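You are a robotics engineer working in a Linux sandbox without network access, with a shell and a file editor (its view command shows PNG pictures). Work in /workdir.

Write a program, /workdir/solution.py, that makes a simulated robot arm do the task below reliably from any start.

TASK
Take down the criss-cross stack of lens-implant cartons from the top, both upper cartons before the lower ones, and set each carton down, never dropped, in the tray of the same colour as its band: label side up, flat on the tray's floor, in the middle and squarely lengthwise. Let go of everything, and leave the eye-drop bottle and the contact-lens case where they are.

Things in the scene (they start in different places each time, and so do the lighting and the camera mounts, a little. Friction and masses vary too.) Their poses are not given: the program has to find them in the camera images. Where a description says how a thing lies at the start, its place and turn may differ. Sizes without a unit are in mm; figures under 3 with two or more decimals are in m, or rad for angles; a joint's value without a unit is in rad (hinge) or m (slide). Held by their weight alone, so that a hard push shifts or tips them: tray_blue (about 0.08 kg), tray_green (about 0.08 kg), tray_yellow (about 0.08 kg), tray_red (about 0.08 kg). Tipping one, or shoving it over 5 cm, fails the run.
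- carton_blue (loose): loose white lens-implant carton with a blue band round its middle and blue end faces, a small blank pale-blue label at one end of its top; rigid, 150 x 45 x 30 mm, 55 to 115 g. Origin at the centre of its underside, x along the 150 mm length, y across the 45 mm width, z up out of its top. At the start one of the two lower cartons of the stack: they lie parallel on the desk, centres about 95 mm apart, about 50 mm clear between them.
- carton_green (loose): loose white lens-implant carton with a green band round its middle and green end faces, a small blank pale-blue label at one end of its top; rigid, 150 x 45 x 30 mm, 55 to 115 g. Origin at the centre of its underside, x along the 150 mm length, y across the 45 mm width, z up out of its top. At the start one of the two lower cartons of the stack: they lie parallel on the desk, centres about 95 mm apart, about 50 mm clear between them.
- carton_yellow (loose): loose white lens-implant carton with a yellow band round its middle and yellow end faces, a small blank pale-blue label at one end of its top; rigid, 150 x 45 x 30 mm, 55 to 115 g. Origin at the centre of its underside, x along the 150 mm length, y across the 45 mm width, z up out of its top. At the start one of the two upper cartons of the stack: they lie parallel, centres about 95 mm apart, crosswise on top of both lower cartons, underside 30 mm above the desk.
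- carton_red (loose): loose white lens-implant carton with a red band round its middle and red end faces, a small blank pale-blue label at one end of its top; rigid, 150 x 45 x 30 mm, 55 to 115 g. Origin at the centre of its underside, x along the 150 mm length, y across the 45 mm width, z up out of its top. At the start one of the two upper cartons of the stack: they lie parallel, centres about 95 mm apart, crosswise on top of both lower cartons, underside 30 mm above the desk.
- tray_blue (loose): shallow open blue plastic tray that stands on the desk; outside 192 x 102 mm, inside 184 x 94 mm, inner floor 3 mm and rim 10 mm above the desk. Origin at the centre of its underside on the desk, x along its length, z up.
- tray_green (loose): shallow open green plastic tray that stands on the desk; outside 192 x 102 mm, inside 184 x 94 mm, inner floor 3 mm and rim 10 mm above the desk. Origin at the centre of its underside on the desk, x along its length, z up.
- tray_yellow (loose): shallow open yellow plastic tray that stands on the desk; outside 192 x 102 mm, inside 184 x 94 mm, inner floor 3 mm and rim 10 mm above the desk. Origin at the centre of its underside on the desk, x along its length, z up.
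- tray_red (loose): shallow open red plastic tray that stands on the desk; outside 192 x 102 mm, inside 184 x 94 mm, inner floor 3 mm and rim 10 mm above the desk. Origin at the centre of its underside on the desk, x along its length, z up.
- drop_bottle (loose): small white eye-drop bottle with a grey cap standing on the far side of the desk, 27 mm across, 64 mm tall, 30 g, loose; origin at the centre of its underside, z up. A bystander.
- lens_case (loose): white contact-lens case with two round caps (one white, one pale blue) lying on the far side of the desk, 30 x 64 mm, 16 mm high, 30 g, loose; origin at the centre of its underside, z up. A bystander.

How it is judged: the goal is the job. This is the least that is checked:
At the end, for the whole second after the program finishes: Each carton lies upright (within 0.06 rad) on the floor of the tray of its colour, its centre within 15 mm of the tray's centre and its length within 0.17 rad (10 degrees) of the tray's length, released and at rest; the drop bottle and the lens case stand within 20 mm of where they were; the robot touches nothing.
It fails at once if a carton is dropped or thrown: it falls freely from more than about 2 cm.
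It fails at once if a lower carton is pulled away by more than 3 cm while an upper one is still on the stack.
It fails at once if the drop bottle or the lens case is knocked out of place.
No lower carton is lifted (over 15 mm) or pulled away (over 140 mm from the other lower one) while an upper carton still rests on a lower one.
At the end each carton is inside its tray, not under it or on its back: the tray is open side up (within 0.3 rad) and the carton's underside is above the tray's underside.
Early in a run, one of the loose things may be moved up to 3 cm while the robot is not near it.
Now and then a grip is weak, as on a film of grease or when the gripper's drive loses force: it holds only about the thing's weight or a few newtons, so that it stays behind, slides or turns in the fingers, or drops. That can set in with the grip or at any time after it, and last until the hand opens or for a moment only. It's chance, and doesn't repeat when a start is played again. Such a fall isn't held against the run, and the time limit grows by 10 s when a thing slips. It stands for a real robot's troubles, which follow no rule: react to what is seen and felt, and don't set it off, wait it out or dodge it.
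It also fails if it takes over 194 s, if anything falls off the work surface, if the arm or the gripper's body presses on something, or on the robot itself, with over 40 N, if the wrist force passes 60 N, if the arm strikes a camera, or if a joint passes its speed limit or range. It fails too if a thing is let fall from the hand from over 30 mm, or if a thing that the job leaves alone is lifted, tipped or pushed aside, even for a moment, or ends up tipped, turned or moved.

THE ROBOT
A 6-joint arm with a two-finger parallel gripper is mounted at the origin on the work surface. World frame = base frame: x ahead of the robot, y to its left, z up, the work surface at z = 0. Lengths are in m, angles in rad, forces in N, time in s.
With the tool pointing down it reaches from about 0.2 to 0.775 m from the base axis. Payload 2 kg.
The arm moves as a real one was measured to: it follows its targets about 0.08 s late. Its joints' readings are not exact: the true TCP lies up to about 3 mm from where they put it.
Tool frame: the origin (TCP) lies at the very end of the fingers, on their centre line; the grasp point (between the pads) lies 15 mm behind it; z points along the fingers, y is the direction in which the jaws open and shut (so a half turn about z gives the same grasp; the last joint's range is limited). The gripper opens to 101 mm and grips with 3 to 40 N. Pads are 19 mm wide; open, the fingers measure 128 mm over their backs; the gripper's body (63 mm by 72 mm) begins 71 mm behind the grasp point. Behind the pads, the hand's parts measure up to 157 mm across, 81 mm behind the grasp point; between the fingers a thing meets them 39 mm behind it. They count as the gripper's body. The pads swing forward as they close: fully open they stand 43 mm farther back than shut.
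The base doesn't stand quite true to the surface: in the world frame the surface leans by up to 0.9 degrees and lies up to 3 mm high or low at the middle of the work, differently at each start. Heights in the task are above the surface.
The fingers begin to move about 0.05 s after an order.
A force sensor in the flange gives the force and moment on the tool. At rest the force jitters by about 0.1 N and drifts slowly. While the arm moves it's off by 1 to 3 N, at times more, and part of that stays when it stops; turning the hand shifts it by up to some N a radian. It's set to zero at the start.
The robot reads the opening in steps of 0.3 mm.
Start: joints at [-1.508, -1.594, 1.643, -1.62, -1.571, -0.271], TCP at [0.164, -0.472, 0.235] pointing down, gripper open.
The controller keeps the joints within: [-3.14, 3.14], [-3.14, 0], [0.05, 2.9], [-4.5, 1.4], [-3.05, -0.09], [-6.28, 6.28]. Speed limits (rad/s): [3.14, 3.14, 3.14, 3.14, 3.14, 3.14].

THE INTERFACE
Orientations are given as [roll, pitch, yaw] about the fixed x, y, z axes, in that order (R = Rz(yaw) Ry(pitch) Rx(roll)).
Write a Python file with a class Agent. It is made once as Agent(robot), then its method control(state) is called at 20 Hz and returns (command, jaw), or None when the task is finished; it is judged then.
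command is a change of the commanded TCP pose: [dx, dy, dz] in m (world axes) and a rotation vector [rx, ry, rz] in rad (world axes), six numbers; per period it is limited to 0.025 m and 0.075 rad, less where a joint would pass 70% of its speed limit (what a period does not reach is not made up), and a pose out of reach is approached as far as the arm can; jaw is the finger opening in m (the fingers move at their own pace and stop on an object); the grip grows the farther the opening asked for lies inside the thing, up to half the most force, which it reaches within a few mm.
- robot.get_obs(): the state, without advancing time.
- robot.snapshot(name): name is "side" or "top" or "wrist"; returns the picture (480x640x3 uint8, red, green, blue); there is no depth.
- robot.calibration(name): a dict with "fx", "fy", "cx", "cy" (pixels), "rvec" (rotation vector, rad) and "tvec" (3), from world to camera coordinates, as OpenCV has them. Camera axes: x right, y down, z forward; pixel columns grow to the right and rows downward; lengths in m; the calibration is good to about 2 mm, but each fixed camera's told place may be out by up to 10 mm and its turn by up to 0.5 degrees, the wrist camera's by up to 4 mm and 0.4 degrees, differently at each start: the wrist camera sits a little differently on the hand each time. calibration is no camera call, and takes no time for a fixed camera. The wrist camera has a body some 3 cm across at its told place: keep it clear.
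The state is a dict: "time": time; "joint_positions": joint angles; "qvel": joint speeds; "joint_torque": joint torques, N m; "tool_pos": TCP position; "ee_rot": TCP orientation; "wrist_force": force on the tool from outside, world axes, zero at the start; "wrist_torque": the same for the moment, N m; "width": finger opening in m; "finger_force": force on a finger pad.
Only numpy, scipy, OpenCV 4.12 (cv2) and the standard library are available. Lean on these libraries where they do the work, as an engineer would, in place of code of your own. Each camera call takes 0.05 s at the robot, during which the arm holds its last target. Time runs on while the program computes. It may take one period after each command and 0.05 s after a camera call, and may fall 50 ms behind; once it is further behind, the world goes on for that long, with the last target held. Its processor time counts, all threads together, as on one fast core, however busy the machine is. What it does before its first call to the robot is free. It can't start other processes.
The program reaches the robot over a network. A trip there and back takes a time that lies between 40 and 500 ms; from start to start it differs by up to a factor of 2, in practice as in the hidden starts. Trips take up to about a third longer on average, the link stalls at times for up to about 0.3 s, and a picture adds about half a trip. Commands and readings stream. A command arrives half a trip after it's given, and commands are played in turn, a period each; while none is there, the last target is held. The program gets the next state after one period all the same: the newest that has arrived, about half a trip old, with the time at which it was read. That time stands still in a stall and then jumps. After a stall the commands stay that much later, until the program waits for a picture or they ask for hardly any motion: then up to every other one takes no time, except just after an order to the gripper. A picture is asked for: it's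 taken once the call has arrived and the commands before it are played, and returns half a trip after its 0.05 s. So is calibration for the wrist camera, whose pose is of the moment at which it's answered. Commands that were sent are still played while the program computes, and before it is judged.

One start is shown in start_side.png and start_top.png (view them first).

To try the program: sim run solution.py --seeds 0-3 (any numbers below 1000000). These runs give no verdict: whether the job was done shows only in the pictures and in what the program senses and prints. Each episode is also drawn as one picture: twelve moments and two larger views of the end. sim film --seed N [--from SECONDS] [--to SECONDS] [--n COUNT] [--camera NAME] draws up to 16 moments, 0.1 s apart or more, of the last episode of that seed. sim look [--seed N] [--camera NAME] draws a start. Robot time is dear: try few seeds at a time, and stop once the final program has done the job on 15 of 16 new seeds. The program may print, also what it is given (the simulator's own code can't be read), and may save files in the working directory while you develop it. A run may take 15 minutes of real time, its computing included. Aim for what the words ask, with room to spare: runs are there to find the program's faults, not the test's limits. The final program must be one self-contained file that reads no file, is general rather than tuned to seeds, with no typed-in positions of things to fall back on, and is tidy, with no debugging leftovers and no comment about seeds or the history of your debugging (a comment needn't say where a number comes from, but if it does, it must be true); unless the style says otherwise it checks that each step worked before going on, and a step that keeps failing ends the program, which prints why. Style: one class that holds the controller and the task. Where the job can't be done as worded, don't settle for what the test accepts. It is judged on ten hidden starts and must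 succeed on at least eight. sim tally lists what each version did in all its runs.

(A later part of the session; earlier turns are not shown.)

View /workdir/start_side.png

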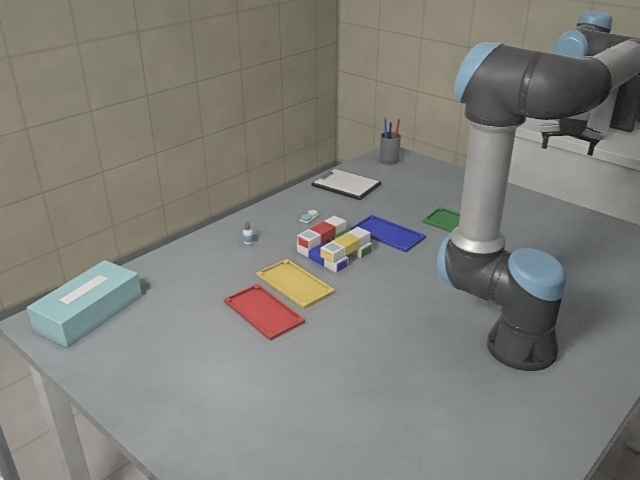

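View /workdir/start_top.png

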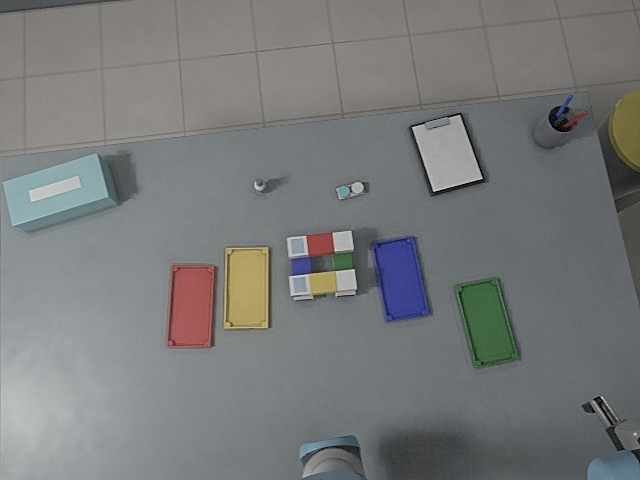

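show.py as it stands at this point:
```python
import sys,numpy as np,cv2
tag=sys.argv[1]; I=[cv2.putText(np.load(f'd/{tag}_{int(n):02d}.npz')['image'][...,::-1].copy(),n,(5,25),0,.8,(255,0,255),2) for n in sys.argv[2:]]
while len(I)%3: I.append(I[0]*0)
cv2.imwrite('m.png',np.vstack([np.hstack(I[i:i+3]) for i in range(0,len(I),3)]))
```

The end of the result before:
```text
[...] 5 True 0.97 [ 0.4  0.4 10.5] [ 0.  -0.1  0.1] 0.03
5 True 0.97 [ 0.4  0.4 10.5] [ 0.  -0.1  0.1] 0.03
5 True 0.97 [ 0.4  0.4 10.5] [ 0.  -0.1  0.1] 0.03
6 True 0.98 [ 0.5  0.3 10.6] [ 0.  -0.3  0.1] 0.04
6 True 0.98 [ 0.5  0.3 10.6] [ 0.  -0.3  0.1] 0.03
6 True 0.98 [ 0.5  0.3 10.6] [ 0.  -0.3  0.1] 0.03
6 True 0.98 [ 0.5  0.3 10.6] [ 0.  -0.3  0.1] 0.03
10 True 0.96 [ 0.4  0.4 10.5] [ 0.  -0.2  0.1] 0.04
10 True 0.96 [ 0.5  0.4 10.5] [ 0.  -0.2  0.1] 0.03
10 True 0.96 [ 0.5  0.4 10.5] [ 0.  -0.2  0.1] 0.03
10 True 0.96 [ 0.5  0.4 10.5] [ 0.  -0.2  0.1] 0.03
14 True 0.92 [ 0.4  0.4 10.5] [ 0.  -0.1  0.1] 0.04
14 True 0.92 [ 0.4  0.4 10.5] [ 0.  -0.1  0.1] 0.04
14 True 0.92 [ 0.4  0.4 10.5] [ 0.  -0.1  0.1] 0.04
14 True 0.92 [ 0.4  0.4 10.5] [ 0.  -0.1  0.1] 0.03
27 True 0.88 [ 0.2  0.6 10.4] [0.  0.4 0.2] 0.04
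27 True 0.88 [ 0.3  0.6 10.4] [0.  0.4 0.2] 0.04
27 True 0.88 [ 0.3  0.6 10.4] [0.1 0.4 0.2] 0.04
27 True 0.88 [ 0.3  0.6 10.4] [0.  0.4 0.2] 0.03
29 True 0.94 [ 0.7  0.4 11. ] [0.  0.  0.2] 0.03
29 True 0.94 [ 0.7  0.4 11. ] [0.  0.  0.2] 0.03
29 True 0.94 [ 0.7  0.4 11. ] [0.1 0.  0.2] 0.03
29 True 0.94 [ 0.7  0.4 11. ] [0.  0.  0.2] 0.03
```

```bash
cd /workdir; echo '(cat solution.py; echo "VERBOSE=$1"; cat dbg_tail.py; [ -n "$2" ] && cat $2) > dbg.py; true' > mk.sh; sh mk.sh 1; time sim run dbg.py --seeds 0-2 > r.txt; cat r.txt | cut -c1-150
```

```text
seed 0: ran (73.22 s, 2.26 s of it while the program computed)
  peaks (forces smoothed over 0.04 s; joint_speed as a share of its limit): {'wrist_N': 7.51, 'joint_speed': 0.37}
  printed:
    tag 18205
    mount [ 0.  -0.9  2.9]
    [   4.1 s]    #2 red tray ok=True q=0.99 at [ 546.4 -222.5    4.3] d=[-4.6  3.6 -0.7] rpy=[ 0.1  0.1 -5.8]
    [   6.4 s]    #3 red carton ok=True q=0.94 at [580.4 -22.3  47.2] d=[-4.3  7.8 17.2] rpy=[ 0.3 -0.4 78.4]
    [   6.4 s]    #3 yellow carton ok=True q=0.80 at [490.7   2.6  46.3] d=[-4.5  8.2 16.3] rpy=[ 0.  -0.2 77.9]
    [   6.4 s]    #3 blue carton ok=False q=0.37 at [524.9 -57.   30. ] d=[ 0. -0.  0.] rpy=[  0.    0.  163.9]
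    [   6.4 s]    #3 green carton ok=False q=0.31 at [549.1  48.2  30. ] d=[0. 0. 0.] rpy=[  0.    0.  164.9]
    [  10.2 s]    #4 red carton ok=True q=0.94 at [580.1 -21.9  58.9] d=[ 0.3  0.3 -0.2] rpy=[ 0.3 -0.2 78.4]
    [  12.9 s]    #5 red carton ok=True q=0.89 at [ 546.5 -222.7   97.2] d=[-0.  0.  0.] rpy=[ 0.1  0.1 -5.8]
    [  12.9 s]    #5 red tray ok=True q=0.99 at [ 546.8 -222.8    4.2] d=[ 0.4 -0.2 -0.1] rpy=[ 0.1  0.1 -5.8]
    [  14.0 s]    #6 red carton ok=True q=0.93 at [ 546.8 -222.8   35.1] d=[-0. -0.  0.] rpy=[ 0.1  0.1 -5.8]
    [  14.0 s]    #6 red tray ok=True q=0.94 at [ 547.  -223.1    4.2] d=[ 0.2 -0.3 -0. ] rpy=[ 0.1  0.1 -5.8]
    [  16.2 s]    touch at 1.6 mm, peak 8.3 N, end 8.3, 2.0 s, grip [  0.3  -0.3 -10.1] ff 20.3 w 44.6
    [  18.7 s]    #7 red carton ok=True q=0.85 at [ 546.7 -222.1   18.7] d=[-0.7  1.1  0.1] rpy=[ 0.6 -0.1 -5.8]
    [  18.7 s]    #7 red tray ok=True q=0.99 at [ 546.6 -222.5    4.3] d=[-0.4  0.5  0.1] rpy=[ 0.1  0.1 -5.8]
    [  18.7 s] red: 0.0 mm along, 0.4 mm across, 1.5 mm up and -0.0 deg off the tray's middle
    [  18.7 s] red: in its tray
    [  20.3 s]    #8 yellow tray ok=True q=0.99 at [ 541.5 -384.9    3.6] d=[-1.7  5.8 -1.4] rpy=[ 0.1  0.1 -8.8]
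    [  22.7 s]    #9 yellow carton ok=True q=0.75 at [490.7   2.6  46.3] d=[ 0. -0. -0.] rpy=[ 0.   0.  77.9]
    [  22.7 s]    #9 blue carton ok=True q=0.64 at [521.8 -57.3  15.6] d=[  2.9   1.1 -14.4] rpy=[  0.   -0.  166.9]
    [  22.7 s]    #9 green carton ok=True q=0.67 at [544.6  36.4  16.4] d=[  1.2  12.6 -13.6] rpy=[  0.   -0.1 166.4]
    [  26.4 s]    #10 yellow carton ok=True q=0.87 at [490.6   3.7  58.9] d=[1.1 0.2 0.7] rpy=[ 0.  -0.3 78.1]
    [  29.3 s]    #11 yellow carton ok=True q=0.86 at [ 541.6 -385.    96.5] d=[0. 0. 0.] rpy=[ 0.1  0.1 -8.8]
    [  29.3 s]    #11 yellow tray ok=True q=0.99 at [ 541.7 -385.3    3.6] d=[ 0.2 -0.4 -0.1] rpy=[ 0.1  0.1 -8.8]
    [  30.4 s]    #12 yellow carton ok=True q=0.91 at [ 541.7 -385.3   34.5] d=[-0.  0.  0.] rpy=[ 0.1  0.1 -8.8]
    [  30.4 s]    #12 yellow tray ok=True q=0.94 at [ 541.9 -385.7    3.2] d=[ 0.2 -0.3 -0.4] rpy=[ 0.1  0.1 -8.8]
    [  32.6 s]    touch at 1.8 mm, peak 2.9 N, end 0.4, 1.9 s, grip [  1.1  -0.2 -10.9] ff 18.2 w 44.6
    [  35.1 s]    #13 yellow carton ok=True q=0.88 at [ 541.3 -384.4   17.7] d=[-0.8  1.2  0.1] rpy=[ 0.6  0.1 -8.8]
    [  35.1 s]    #13 yellow tray ok=True q=0.97 at [ 541.4 -384.7    3.5] d=[-0.6  0.9  0.3] rpy=[ 0.1  0.2 -8.8]
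    [  35.1 s] yellow: -0.2 mm along, 0.4 mm across, 1.2 mm up and -0.1 deg off the tray's middle
    [  35.1 s] yellow: in its tray
    [  38.3 s]    #14 green tray ok=True q=0.99 at [569.  238.2   8.1] d=[ 1.5 14.9  3.1] rpy=[0.1 0.2 3.7]
    [  39.8 s]    #15 green carton ok=True q=0.98 at [543.3  40.8  17.2] d=[-2.4  4.   0.7] rpy=[  0.7   0.4 -13.6]
    [  39.8 s]    #15 blue carton ok=True q=0.99 at [520.5 -52.5  16.1] d=[ 2.3 -4.3  0.5] rpy=[  0.1  -0.1 166.9]
    [  43.2 s]    #16 green carton ok=True q=0.99 at [543.7  41.3  26.8] d=[ 0.3  0.5 -2.3] rpy=[  0.6   0.9 -13.7]
    [  45.2 s]    #17 green carton ok=True q=0.96 at [569.2 238.1 101. ] d=[ 0. -0. -0.] rpy=[0.1 0.2 3.7]
    [  45.2 s]    #17 green tray ok=True q=0.87 at [569.  238.2   8.1] d=[ 0.  0. -0.] rpy=[0.1 0.2 3.7]
    [  46.3 s]    #18 green carton ok=True q=0.93 at [569.  238.2  39. ] d=[ 0. -0. -0.] rpy=[0.1 0.2 3.7]
    [  46.3 s]    #18 green tray ok=True q=0.97 at [569.3 237.7   8. ] d=[ 0.3 -0.5 -0. ] rpy=[0.1 0.2 3.7]
    [  48.6 s]    touch at 1.5 mm, peak 7.1 N, end 7.1, 2.0 s, grip [ 0.3 -0.6 -8. ] ff 27.7 w 44.3
    [  51.2 s]    #19 green carton ok=True q=0.89 at [569.5 238.2  23.2] d=[-0.1  0.5  0.8] rpy=[ 0.5 -0.2  3.7]
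    [  51.2 s]    #19 green tray ok=True q=0.99 at [569.2 238.3   8.1] d=[-0.1  0.5  0.1] rpy=[0.1 0.2 3.7]
    [  51.2 s] green: 0.3 mm along, -0.0 mm across, 2.1 mm up and -0.0 deg off the tray's middle
    [  51.2 s] green: in its tray
    [  52.6 s]    #20 blue tray ok=True q=0.91 at [538.4 384.7   9.5] d=[-7.1 -2.6  4.5] rpy=[ 0.1  0.1 -8.5]
    [  55.0 s]    #21 blue carton ok=True q=0.97 at [520.5 -52.5  16.1] d=[0. 0. 0.] rpy=[ -0.    0.  -13.1]
    [  58.3 s]    #22 blue carton ok=True q=0.99 at [521.  -52.4  28.6] d=[0.5 0.2 0.5] rpy=[  0.    0.4 -13.1]
    [  61.2 s]    #23 blue carton ok=True q=0.98 at [538.6 384.5 102.4] d=[0. 0. 0.] rpy=[ 0.1  0.2 -8.5]
    [  61.2 s]    #23 blue tray ok=True q=0.96 at [539.  384.4   9.4] d=[ 0.6 -0.2 -0. ] rpy=[ 0.1  0.1 -8.6]
    [  62.3 s]    #24 blue carton ok=True q=0.99 at [539.  384.3  40.3] d=[ 0.  0. -0.] rpy=[ 0.1  0.2 -8.6]
    [  62.3 s]    #24 blue tray ok=True q=0.86 at [539.  384.4   9.4] d=[ 0. -0.  0.] rpy=[ 0.1  0.1 -8.6]
    [  64.5 s]    touch at 1.6 mm, peak 2.8 N, end 2.6, 2.0 s, grip [  0.5  -0.2 -10.8] ff 16.5 w 44.6
    [  67.1 s]    #25 blue carton ok=True q=0.89 at [538.9 385.1  24.6] d=[-0.4  0.7  0.9] rpy=[ 0.6 -0.2 -8.6]
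    [  67.1 s]    #25 blue tray ok=True q=0.89 at [539.  384.4   9.4] d=[-0.  0.  0.] rpy=[ 0.1  0.1 -8.6]
    [  67.1 s] blue: -0.2 mm along, 0.7 mm across, 2.2 mm up and -0.0 deg off the tray's middle
    [  67.1 s] blue: in its tray
    [  71.5 s] done: every carton lies in its tray
seed 1: ran (80.78 s, 2.19 s of it while the program computed)
  peaks (forces smoothed over 0.04 s; joint_speed as a share of its limit): {'wrist_N': 7.51, 'joint_speed': 0.52}
  printed:
    tag 55513
    mount [0.  2.8 2.8]
    [   3.8 s]    #2 red tray ok=True q=1.00 at [ 499.6 -406.7    4.8] d=[  5.1 -13.9  -0.2] rpy=[ 0.  1. -1.]
    [   6.3 s]    #3 red carton ok=True q=0.97 at [565.8 -43.4  43.7] d=[-13.9  -2.2  13.7] rpy=[ 0.7  0.5 83.3]
    [   6.3 s]    #3 yellow carton ok=True q=0.91 at [659.  -58.1  44. ] d=[-13.9   0.6  14. ] rpy=[-0.1  0.1 84.8]
    [   6.3 s]    #3 blue carton ok=False q=0.33 at [609.4 -89.9  30. ] d=[0. 0. 0.] rpy=[ 0.   0.  -8.3]
    [   6.3 s]    #3 green carton ok=False q=0.45 at [621.9  15.8  30. ] d=[ 0. -0.  0.] rpy=[ 0.   0.  -8.4]
    [  10.0 s]    #4 red carton ok=True q=0.97 at [565.7 -43.   55.6] d=[ 0.4  0.1 -0. ] rpy=[ 0.7  1.  83.3]
    [  12.8 s]    #5 red carton ok=True q=0.95 at [ 501.4 -406.6   97.9] d=[0.2 0.2 0.2] rpy=[ 0.1  0.7 -0.9]
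    [  12.8 s]    #5 red tray ok=True q=0.99 at [ 499.6 -406.7    4.8] d=[ 0.  0. -0.] rpy=[ 0.  1. -1.]
    [  14.0 s]    #6 red carton ok=True q=0.94 at [ 500.1 -406.7   35.7] d=[-0.  0.  0.] rpy=[ 0.  1. -1.]
    [  14.0 s]    #6 red tray ok=True q=1.00 at [ 499.9 -406.9    4.8] d=[ 0.3 -0.1  0. ] rpy=[ 0.  1. -1.]
    [  16.4 s]    touch at 1.3 mm, peak 6.0 N, end 6.0, 2.2 s, grip [  0.6  -0.3 -10.5] ff 19.9 w 44.6
    [  19.0 s]    #7 red carton ok=True q=0.97 at [ 500.2 -406.4   19.1] d=[-0.3  0.6  0.2] rpy=[-0.1  0.7 -1. ]
    [  19.0 s]    #7 red tray ok=True q=0.94 at [ 499.9 -406.9    4.8] d=[-0.  0.  0.] rpy=[ 0.  1. -1.]
    [  19.0 s] red: 0.0 mm along, 0.5 mm across, 1.4 mm up and -0.0 deg off the tray's middle
    [  19.0 s] red: in its tray
    [  23.2 s]    #8 yellow tray ok=True q=1.00 at [391.2 457.1   5.1] d=[  8.  -10.5   0.1] rpy=[0.  0.9 0.4]
    [  26.1 s]    #9 yellow carton ok=True q=0.98 at [659.5 -58.5  43.5] d=[-0.4 -0.5 -0.5] rpy=[ 0.8  0.3 84.6]
    [  26.1 s]    #9 blue carton ok=True q=0.59 at [605.6 -95.4  15.1] d=[ -3.   -6.1 -14.9] rpy=[-0.1 -0.  -8.2]
    [  26.1 s]    #9 green carton ok=True q=0.68 at [619.9   1.   14.3] d=[  0.2 -14.9 -15.7] rpy=[-3.9  0.  -7.3]
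    [  29.9 s]    #10 yellow carton ok=True q=0.89 at [659.5 -58.   55.6] d=[0.5 0.  0.2] rpy=[ 0.8  0.7 84.6]
    [  33.3 s]    #11 yellow carton ok=True q=0.67 at [392.6 457.3  98. ] d=[0.1 0.3 0. ] rpy=[0.  0.7 0.5]
    [  33.3 s]    #11 yellow tray ok=True q=0.99 at [391.2 457.1   5.1] d=[0. 0. 0.] rpy=[0.  0.9 0.4]
    [  34.6 s]    #12 yellow carton ok=True q=0.67 at [391.5 457.   35.9] d=[-0.1 -0.  -0.1] rpy=[0.  1.  0.5]
    [  34.6 s]    #12 yellow tray ok=True q=0.92 at [391.2 457.1   5.1] d=[0. 0. 0.] rpy=[0.  0.9 0.4]
    [  37.1 s]    touch at 1.6 mm, peak 7.4 N, end 7.4, 2.1 s, grip [  0.5  -0.3 -10.4] ff 20.2 w 44.6
    [  39.7 s]    #13 yellow carton ok=True q=0.66 at [391.1 456.9  18.6] d=[-0.7 -0.3 -1. ] rpy=[0.1 0.9 0.4]
    [  39.7 s]    #13 yellow tray ok=True q=0.98 at [391.2 457.1   5.1] d=[0. 0. 0.] rpy=[0.  0.9 0.4]
    [  39.7 s] yellow: -0.3 mm along, -0.1 mm across, 0.5 mm up and -0.1 deg off the tray's middle
    [  39.7 s] yellow: in its tray
    [  43.4 s]    #14 green tray ok=True q=1.00 at [ 512.2 -263.8    3.8] d=[  5.9 -12.8  -1.2] rpy=[ 0.   1.2 -1.8]
    [  45.2 s]    #15 green carton ok=True q=0.97 at [618.2   4.2  13.8] d=[-2.1  3.  -0.5] rpy=[-0.3  0.8 -7.8]
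    [  45.2 s]    #15 blue carton ok=True q=0.95 at [604.3 -92.3  15.5] d=[-1.7  2.9  0.4] rpy=[-2.5  0.1 -8.4]
    [  48.7 s]    #16 green carton ok=True q=0.97 at [618.4   4.4  25.6] d=[ 0.2  0.2 -0.1] rpy=[-0.3  1.2 -7.8]
    [  51.1 s]    #17 green carton ok=True q=0.95 at [ 514.  -263.8   96.7] d=[-0.  0. -0.] rpy=[ 0.   1.2 -1.8]
    [  51.1 s]    #17 green tray ok=True q=0.94 at [ 512.2 -263.8    3.8] d=[ 0.  0. -0.] rpy=[ 0.   1.2 -1.8]
    [  52.2 s]    #18 green carton ok=True q=0.96 at [ 512.7 -263.7   34.7] d=[0. 0. 0.] rpy=[ 0.   1.2 -1.8]
    [  52.2 s]    #18 green tray ok=True q=0.87 at [ 512.2 -263.8    3.8] d=[ 0.  0. -0.] rpy=[ 0.   1.2 -1.8]
    [  54.6 s]    touch at 1.4 mm, peak 8.4 N, end 8.4, 2.1 s, grip [  0.2  -0.2 -10.2] ff 21.2 w 44.3
    [  57.2 s]    #19 green carton ok=True q=0.96 at [ 512.4 -263.4   18.5] d=[-0.4  0.5  0.4] rpy=[-0.1  0.9 -1.7]
    [  57.2 s]    #19 green tray ok=True q=0.99 at [ 512.2 -263.8    3.8] d=[ 0.  0. -0.] rpy=[ 0.   1.2 -1.8]
    [  57.2 s] green: -0.1 mm along, 0.4 mm across, 1.7 mm up and 0.0 deg off the tray's middle
    [  57.2 s] green: in its tray
    [  60.2 s]    #20 blue tray ok=True q=0.99 at [531.3 284.2   3.3] d=[ -6.7 -29.8  -1.7] rpy=[0.1 1.1 7.5]
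    [  61.2 s]    #21 blue tray ok=True q=0.88 at [531.3 284.2   3.3] d=[0. 0. 0.] rpy=[0.  0.  7.5]
    [  63.4 s]    #22 blue carton ok=True q=0.95 at [604.3 -92.3  15.5] d=[ 0. -0. -0.] rpy=[ 0.   0.  -8.4]
    [  66.8 s]    #23 blue carton ok=True q=0.97 at [604.  -91.9  25.9] d=[-0.2  0.3 -1.5] rpy=[-0.   1.1 -8.5]
    [  69.5 s]    #24 blue carton ok=True q=0.88 at [531.3 284.2  96.2] d=[ 0. -0.  0.] rpy=[-0.   0.   7.5]
    [  69.5 s]    #24 blue tray ok=True q=0.89 at [531.3 284.2   3.3] d=[0. 0. 0.] rpy=[0.  0.  7.5]
    [  70.7 s]    #25 blue carton ok=True q=0.88 at [531.3 284.2  34.2] d=[-0. -0.  0.] rpy=[-0.   0.   7.5]
    [  70.7 s]    #25 blue tray ok=True q=0.97 at [531.8 284.3   2.6] d=[ 0.5  0.1 -0.7] rpy=[-0.   0.   7.5]
    [  72.3 s]    touch at 2.9 mm, peak 4.0 N, end 4.0, 1.4 s, grip [-0.2 -0.3 -8.8] ff 20.5 w 44.3
    [  74.9 s]    #26 blue carton ok=True q=0.91 at [531.9 284.4  18.3] d=[-0.  0.  0.] rpy=[0.  0.  7.5]
    [  74.9 s]    #26 blue tray ok=True q=0.99 at [531.4 284.3   3.1] d=[-0.3  0.   0.6] rpy=[0.  1.4 7.5]
    [  74.9 s] blue: 0.0 mm along, -0.0 mm across, 2.2 mm up and -0.0 deg off the tray's middle
    [  74.9 s] blue: in its tray
    [  79.0 s] done: every carton lies in its tray
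seed 2: ran (79.8 s, 1.99 s of it while the program computed)
  peaks (forces smoothed over 0.04 s; joint_speed as a share of its limit): {'wrist_N': 10.57, 'joint_speed': 0.54}
  printed:
    tag 58619
    mount [ 0.  -0.7  2. ]
    [   5.4 s]    #2 red tray ok=True q=0.99 at [448.6 258.4   4. ] d=[-10.   -2.7  -1. ] rpy=[ 0.1 -0.2  1.9]
    [   7.8 s]    #3 red carton ok=True q=0.91 at [536.6  35.1  44. ] d=[-6.6 11.  14. ] rpy=[-0.4 -0.9 88.5]
    [   7.8 s]    #3 yellow carton ok=True q=0.86 at [629.8  28.9  42.4] d=[-8.2 11.8 12.4] rpy=[-0.1 -0.  83. ]
    [   7.8 s]    #3 blue carton ok=False q=0.35 at [597.5 -14.   30. ] d=[0. 0. 0.] rpy=[  0.    0.  176.9]
    [   7.8 s]    #3 green carton ok=False q=0.36 at [601.2  94.5  30. ] d=[-0.  0.  0.] rpy=[ 0.   0.  -2.2]
    [  11.6 s]    #4 red carton ok=True q=0.94 at [536.4  34.9  55.3] d=[-0.2  0.2 -0.7] rpy=[-0.4 -0.3 88.4]
    [  14.4 s]    #5 red carton ok=True q=0.91 at [448.2 258.3  96.9] d=[-0.  0.  0.] rpy=[ 0.  -0.2  1.9]
    [  14.4 s]    #5 red tray ok=True q=0.85 at [448.6 258.4   4. ] d=[ 0.  0. -0.] rpy=[ 0.1 -0.2  1.9]
    [  15.5 s]    #6 red carton ok=True q=0.94 at [448.4 258.3  34.9] d=[-0.  0.  0.] rpy=[ 0.  -0.2  1.9]
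    [  15.5 s]    #6 red tray ok=True q=0.99 at [449.  258.8   4.1] d=[0.5 0.4 0.1] rpy=[ 0.1 -0.2  1.9]
    [  17.7 s]    touch at 1.7 mm, peak 7.8 N, end 7.8, 1.9 s, grip [-0.2 -0.2 -9.6] ff 20.3 w 44.6
    [  20.2 s]    #7 red carton ok=True q=0.87 at [449.3 258.4  19.4] d=[ 0.  -0.5  0.7] rpy=[ 0.2 -0.7  1.7]
    [  20.2 s]    #7 red tray ok=True q=1.00 at [449.2 258.3   4.2] d=[ 0.1 -0.6  0.2] rpy=[ 0.1 -0.2  1.9]
    [  20.2 s] red: 0.2 mm along, 0.1 mm across, 2.1 mm up and -0.1 deg off the tray's middle
    [  20.2 s] red: in its tray
    [  23.4 s]    #8 yellow tray ok=True q=1.00 at [ 424.5 -345.2   -2. ] d=[ 0.4 29.8 -7. ] rpy=[ 0.1  0.  -6.4]
    [  24.4 s]    #9 yellow tray ok=True q=0.98 at [ 424.5 -345.2   -2. ] d=[-0.  0.  0.] rpy=[ 0.   0.  -6.4]
    [  26.9 s]    #10 yellow carton ok=True q=0.87 at [629.2  30.2  44.5] d=[1.3 0.8 2.1] rpy=[-0.  -1.  83.2]
    [  26.9 s]    #10 blue carton ok=True q=0.64 at [575.6 -14.6  11.5] d=[ 21.8   1.8 -18.5] rpy=[  0.    0.1 175.7]
    [  26.9 s]    #10 green carton ok=True q=0.68 at [585.   82.6  12.7] d=[-15.7 -12.5 -17.3] rpy=[ 0.  -0.  -2.6]
    [  30.6 s]    #11 yellow carton ok=True q=0.80 at [628.7  30.5  56.1] d=[ 0.1  0.5 -0.3] rpy=[-0.  -0.  83.2]
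    [  33.5 s]    #12 yellow carton ok=True q=0.96 at [ 423.9 -344.7   90.1] d=[-0.6  0.4 -0.8] rpy=[ 0.   0.5 -6.6]
    [  33.5 s]    #12 yellow tray ok=True q=0.99 at [ 424.5 -345.2   -2. ] d=[0. 0. 0.] rpy=[ 0.   0.  -6.4]
    [  34.6 s]    #13 yellow carton ok=True q=0.98 at [ 424.6 -345.4   24.5] d=[ 0.1 -0.2 -4.4] rpy=[ 0.   1.3 -6.8]
    [  34.6 s]    #13 yellow tray ok=True q=1.00 at [ 424.8 -345.    -2. ] d=[ 0.2  0.3 -0. ] rpy=[-0.   0.  -6.5]
    [  37.0 s]    touch at 1.3 mm, peak 9.4 N, end 9.4, 2.1 s, grip [-0.4 -0.7 -4.7] ff 28.1 w 44.0
    [  39.5 s]    #14 yellow carton ok=True q=0.87 at [ 424.6 -345.4   12.3] d=[-0.3 -0.3  0.1] rpy=[ 0.2 -0.  -6.6]
    [  39.5 s]    #14 yellow tray ok=True q=1.00 at [ 424.3 -345.4   -1.8] d=[-0.5 -0.5  0.2] rpy=[ 0.   0.  -6.4]
    [  39.5 s] yellow: 0.4 mm along, -0.0 mm across, 1.1 mm up and -0.1 deg off the tray's middle
    [  39.5 s] yellow: in its tray
    [  41.2 s]    #15 green tray ok=True q=1.00 at [ 418.6 -114.8   -0.6] d=[-9.6  1.  -5.6] rpy=[ 0.1  0.  -8.1]
    [  42.8 s]    #16 green carton ok=True q=0.98 at [581.9  86.   14.3] d=[-3.2  3.2  1.6] rpy=[ 0.3 -0.1 -2.7]
    [  42.8 s]    #16 blue carton ok=True q=0.98 at [572.6 -10.6  13.5] d=[ 3.4 -3.8  2.1] rpy=[  0.1   0.  175.8]
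    [  46.2 s]    #17 green carton ok=True q=0.99 at [581.8  86.6  25.9] d=[-0.1  0.6 -0.4] rpy=[ 0.3  0.2 -2.7]
    [  48.5 s]    #18 green carton ok=True q=0.98 at [ 418.6 -114.8   92.3] d=[-0. -0.  0.] rpy=[ 0.1  0.  -8.1]
    [  48.5 s]    #18 green tray ok=True q=0.99 at [ 419.3 -114.6   -0.7] d=[ 0.6  0.2 -0. ] rpy=[ 0.1  0.  -8.1]
    [  49.5 s]    #19 green carton ok=True q=0.97 at [ 419.2 -114.6   30.3] d=[-0. -0.  0.] rpy=[ 0.1  0.  -8.1]
    [  49.5 s]    #19 green tray ok=True q=0.86 at [ 419.3 -114.6   -0.7] d=[ 0.  0. -0.] rpy=[ 0.1  0.  -8.1]
    [  51.8 s]    touch at 1.5 mm, peak 12.5 N, end 12.5, 2.1 s, grip [-0.1 -0.6 -9.9] ff 20.9 w 44.6
    [  54.3 s]    #20 green carton ok=True q=0.87 at [ 419.4 -115.3   14.6] d=[-0.1 -0.5  0.8] rpy=[ 0.2 -0.3 -8.2]
    [  54.3 s]    #20 green tray ok=True q=0.85 at [ 419.3 -114.6   -0.7] d=[0. 0. 0.] rpy=[ 0.1  0.  -8.1]
    [  54.3 s] green: 0.2 mm along, -0.7 mm across, 2.2 mm up and -0.1 deg off the tray's middle
    [  54.3 s] green: in its tray
    [  57.1 s]    #21 blue tray ok=True q=0.95 at [467.1 417.5   6. ] d=[-9.5 -5.4  1. ] rpy=[ 0.1 -0.  -7.5]
    [  59.5 s]    #22 blue carton ok=True q=0.99 at [573.4 -10.1  13.8] d=[0.8 0.5 0.3] rpy=[ 0.6 -0.2 -4.1]
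    [  62.9 s]    #23 blue carton ok=True q=0.99 at [573.2  -9.4  25.1] d=[-0.2  0.6 -0.6] rpy=[ 0.5  0.3 -4.4]
    [  65.8 s]    #24 blue carton ok=True q=0.91 at [467.  417.3  98.9] d=[0. 0. 0.] rpy=[ 0.1 -0.  -7.5]
    [  65.8 s]    #24 blue tray ok=True q=0.91 at [467.6 417.5   5.9] d=[ 0.6  0.1 -0. ] rpy=[ 0.1 -0.  -7.5]
    [  66.9 s]    #25 blue carton ok=True q=0.88 at [467.6 417.4  36.8] d=[0. 0. 0.] rpy=[ 0.1 -0.  -7.5]
    [  66.9 s]    #25 blue tray ok=True q=0.87 at [467.8 417.7   6. ] d=[0.1 0.3 0. ] rpy=[ 0.1 -0.  -7.5]
    [  71.1 s]    touch at -1.5 mm, peak 3.3 N, end 1.1, 3.9 s, grip [-0.2 -0.6 -9.7] ff 11.1 w 44.6
    [  73.6 s]    #26 blue carton ok=True q=0.88 at [468.1 416.8  22. ] d=[ 0.4 -0.8  4.9] rpy=[ 0.4 -0.6 -7.7]
    [  73.6 s]    #26 blue tray ok=True q=0.95 at [467.4 417.2   6.3] d=[-0.3 -0.5  0.3] rpy=[ 0.1 -0.  -7.4]
    [  73.6 s] blue: 0.7 mm along, -0.3 mm across, 2.7 mm up and -0.3 deg off the tray's middle
    [  73.6 s] blue: in its tray
    [  78.1 s] done: every carton lies in its tray
seed 0 drawn, picture: /workdir/pics/film_5_0.png
seed 1 drawn, picture: /workdir/pics/film_5_1.png
seed 2 drawn, picture: /workdir/pics/film_5_2.png
3 run

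real	1m14.680s
user	0m0.024s
sys	0m0.012s
```

```bash
cd /workdir; python3 show.py 55513 9 10 11 12 13 22
```

View /workdir/m.png

View /workdir/pics/film_5_2.png

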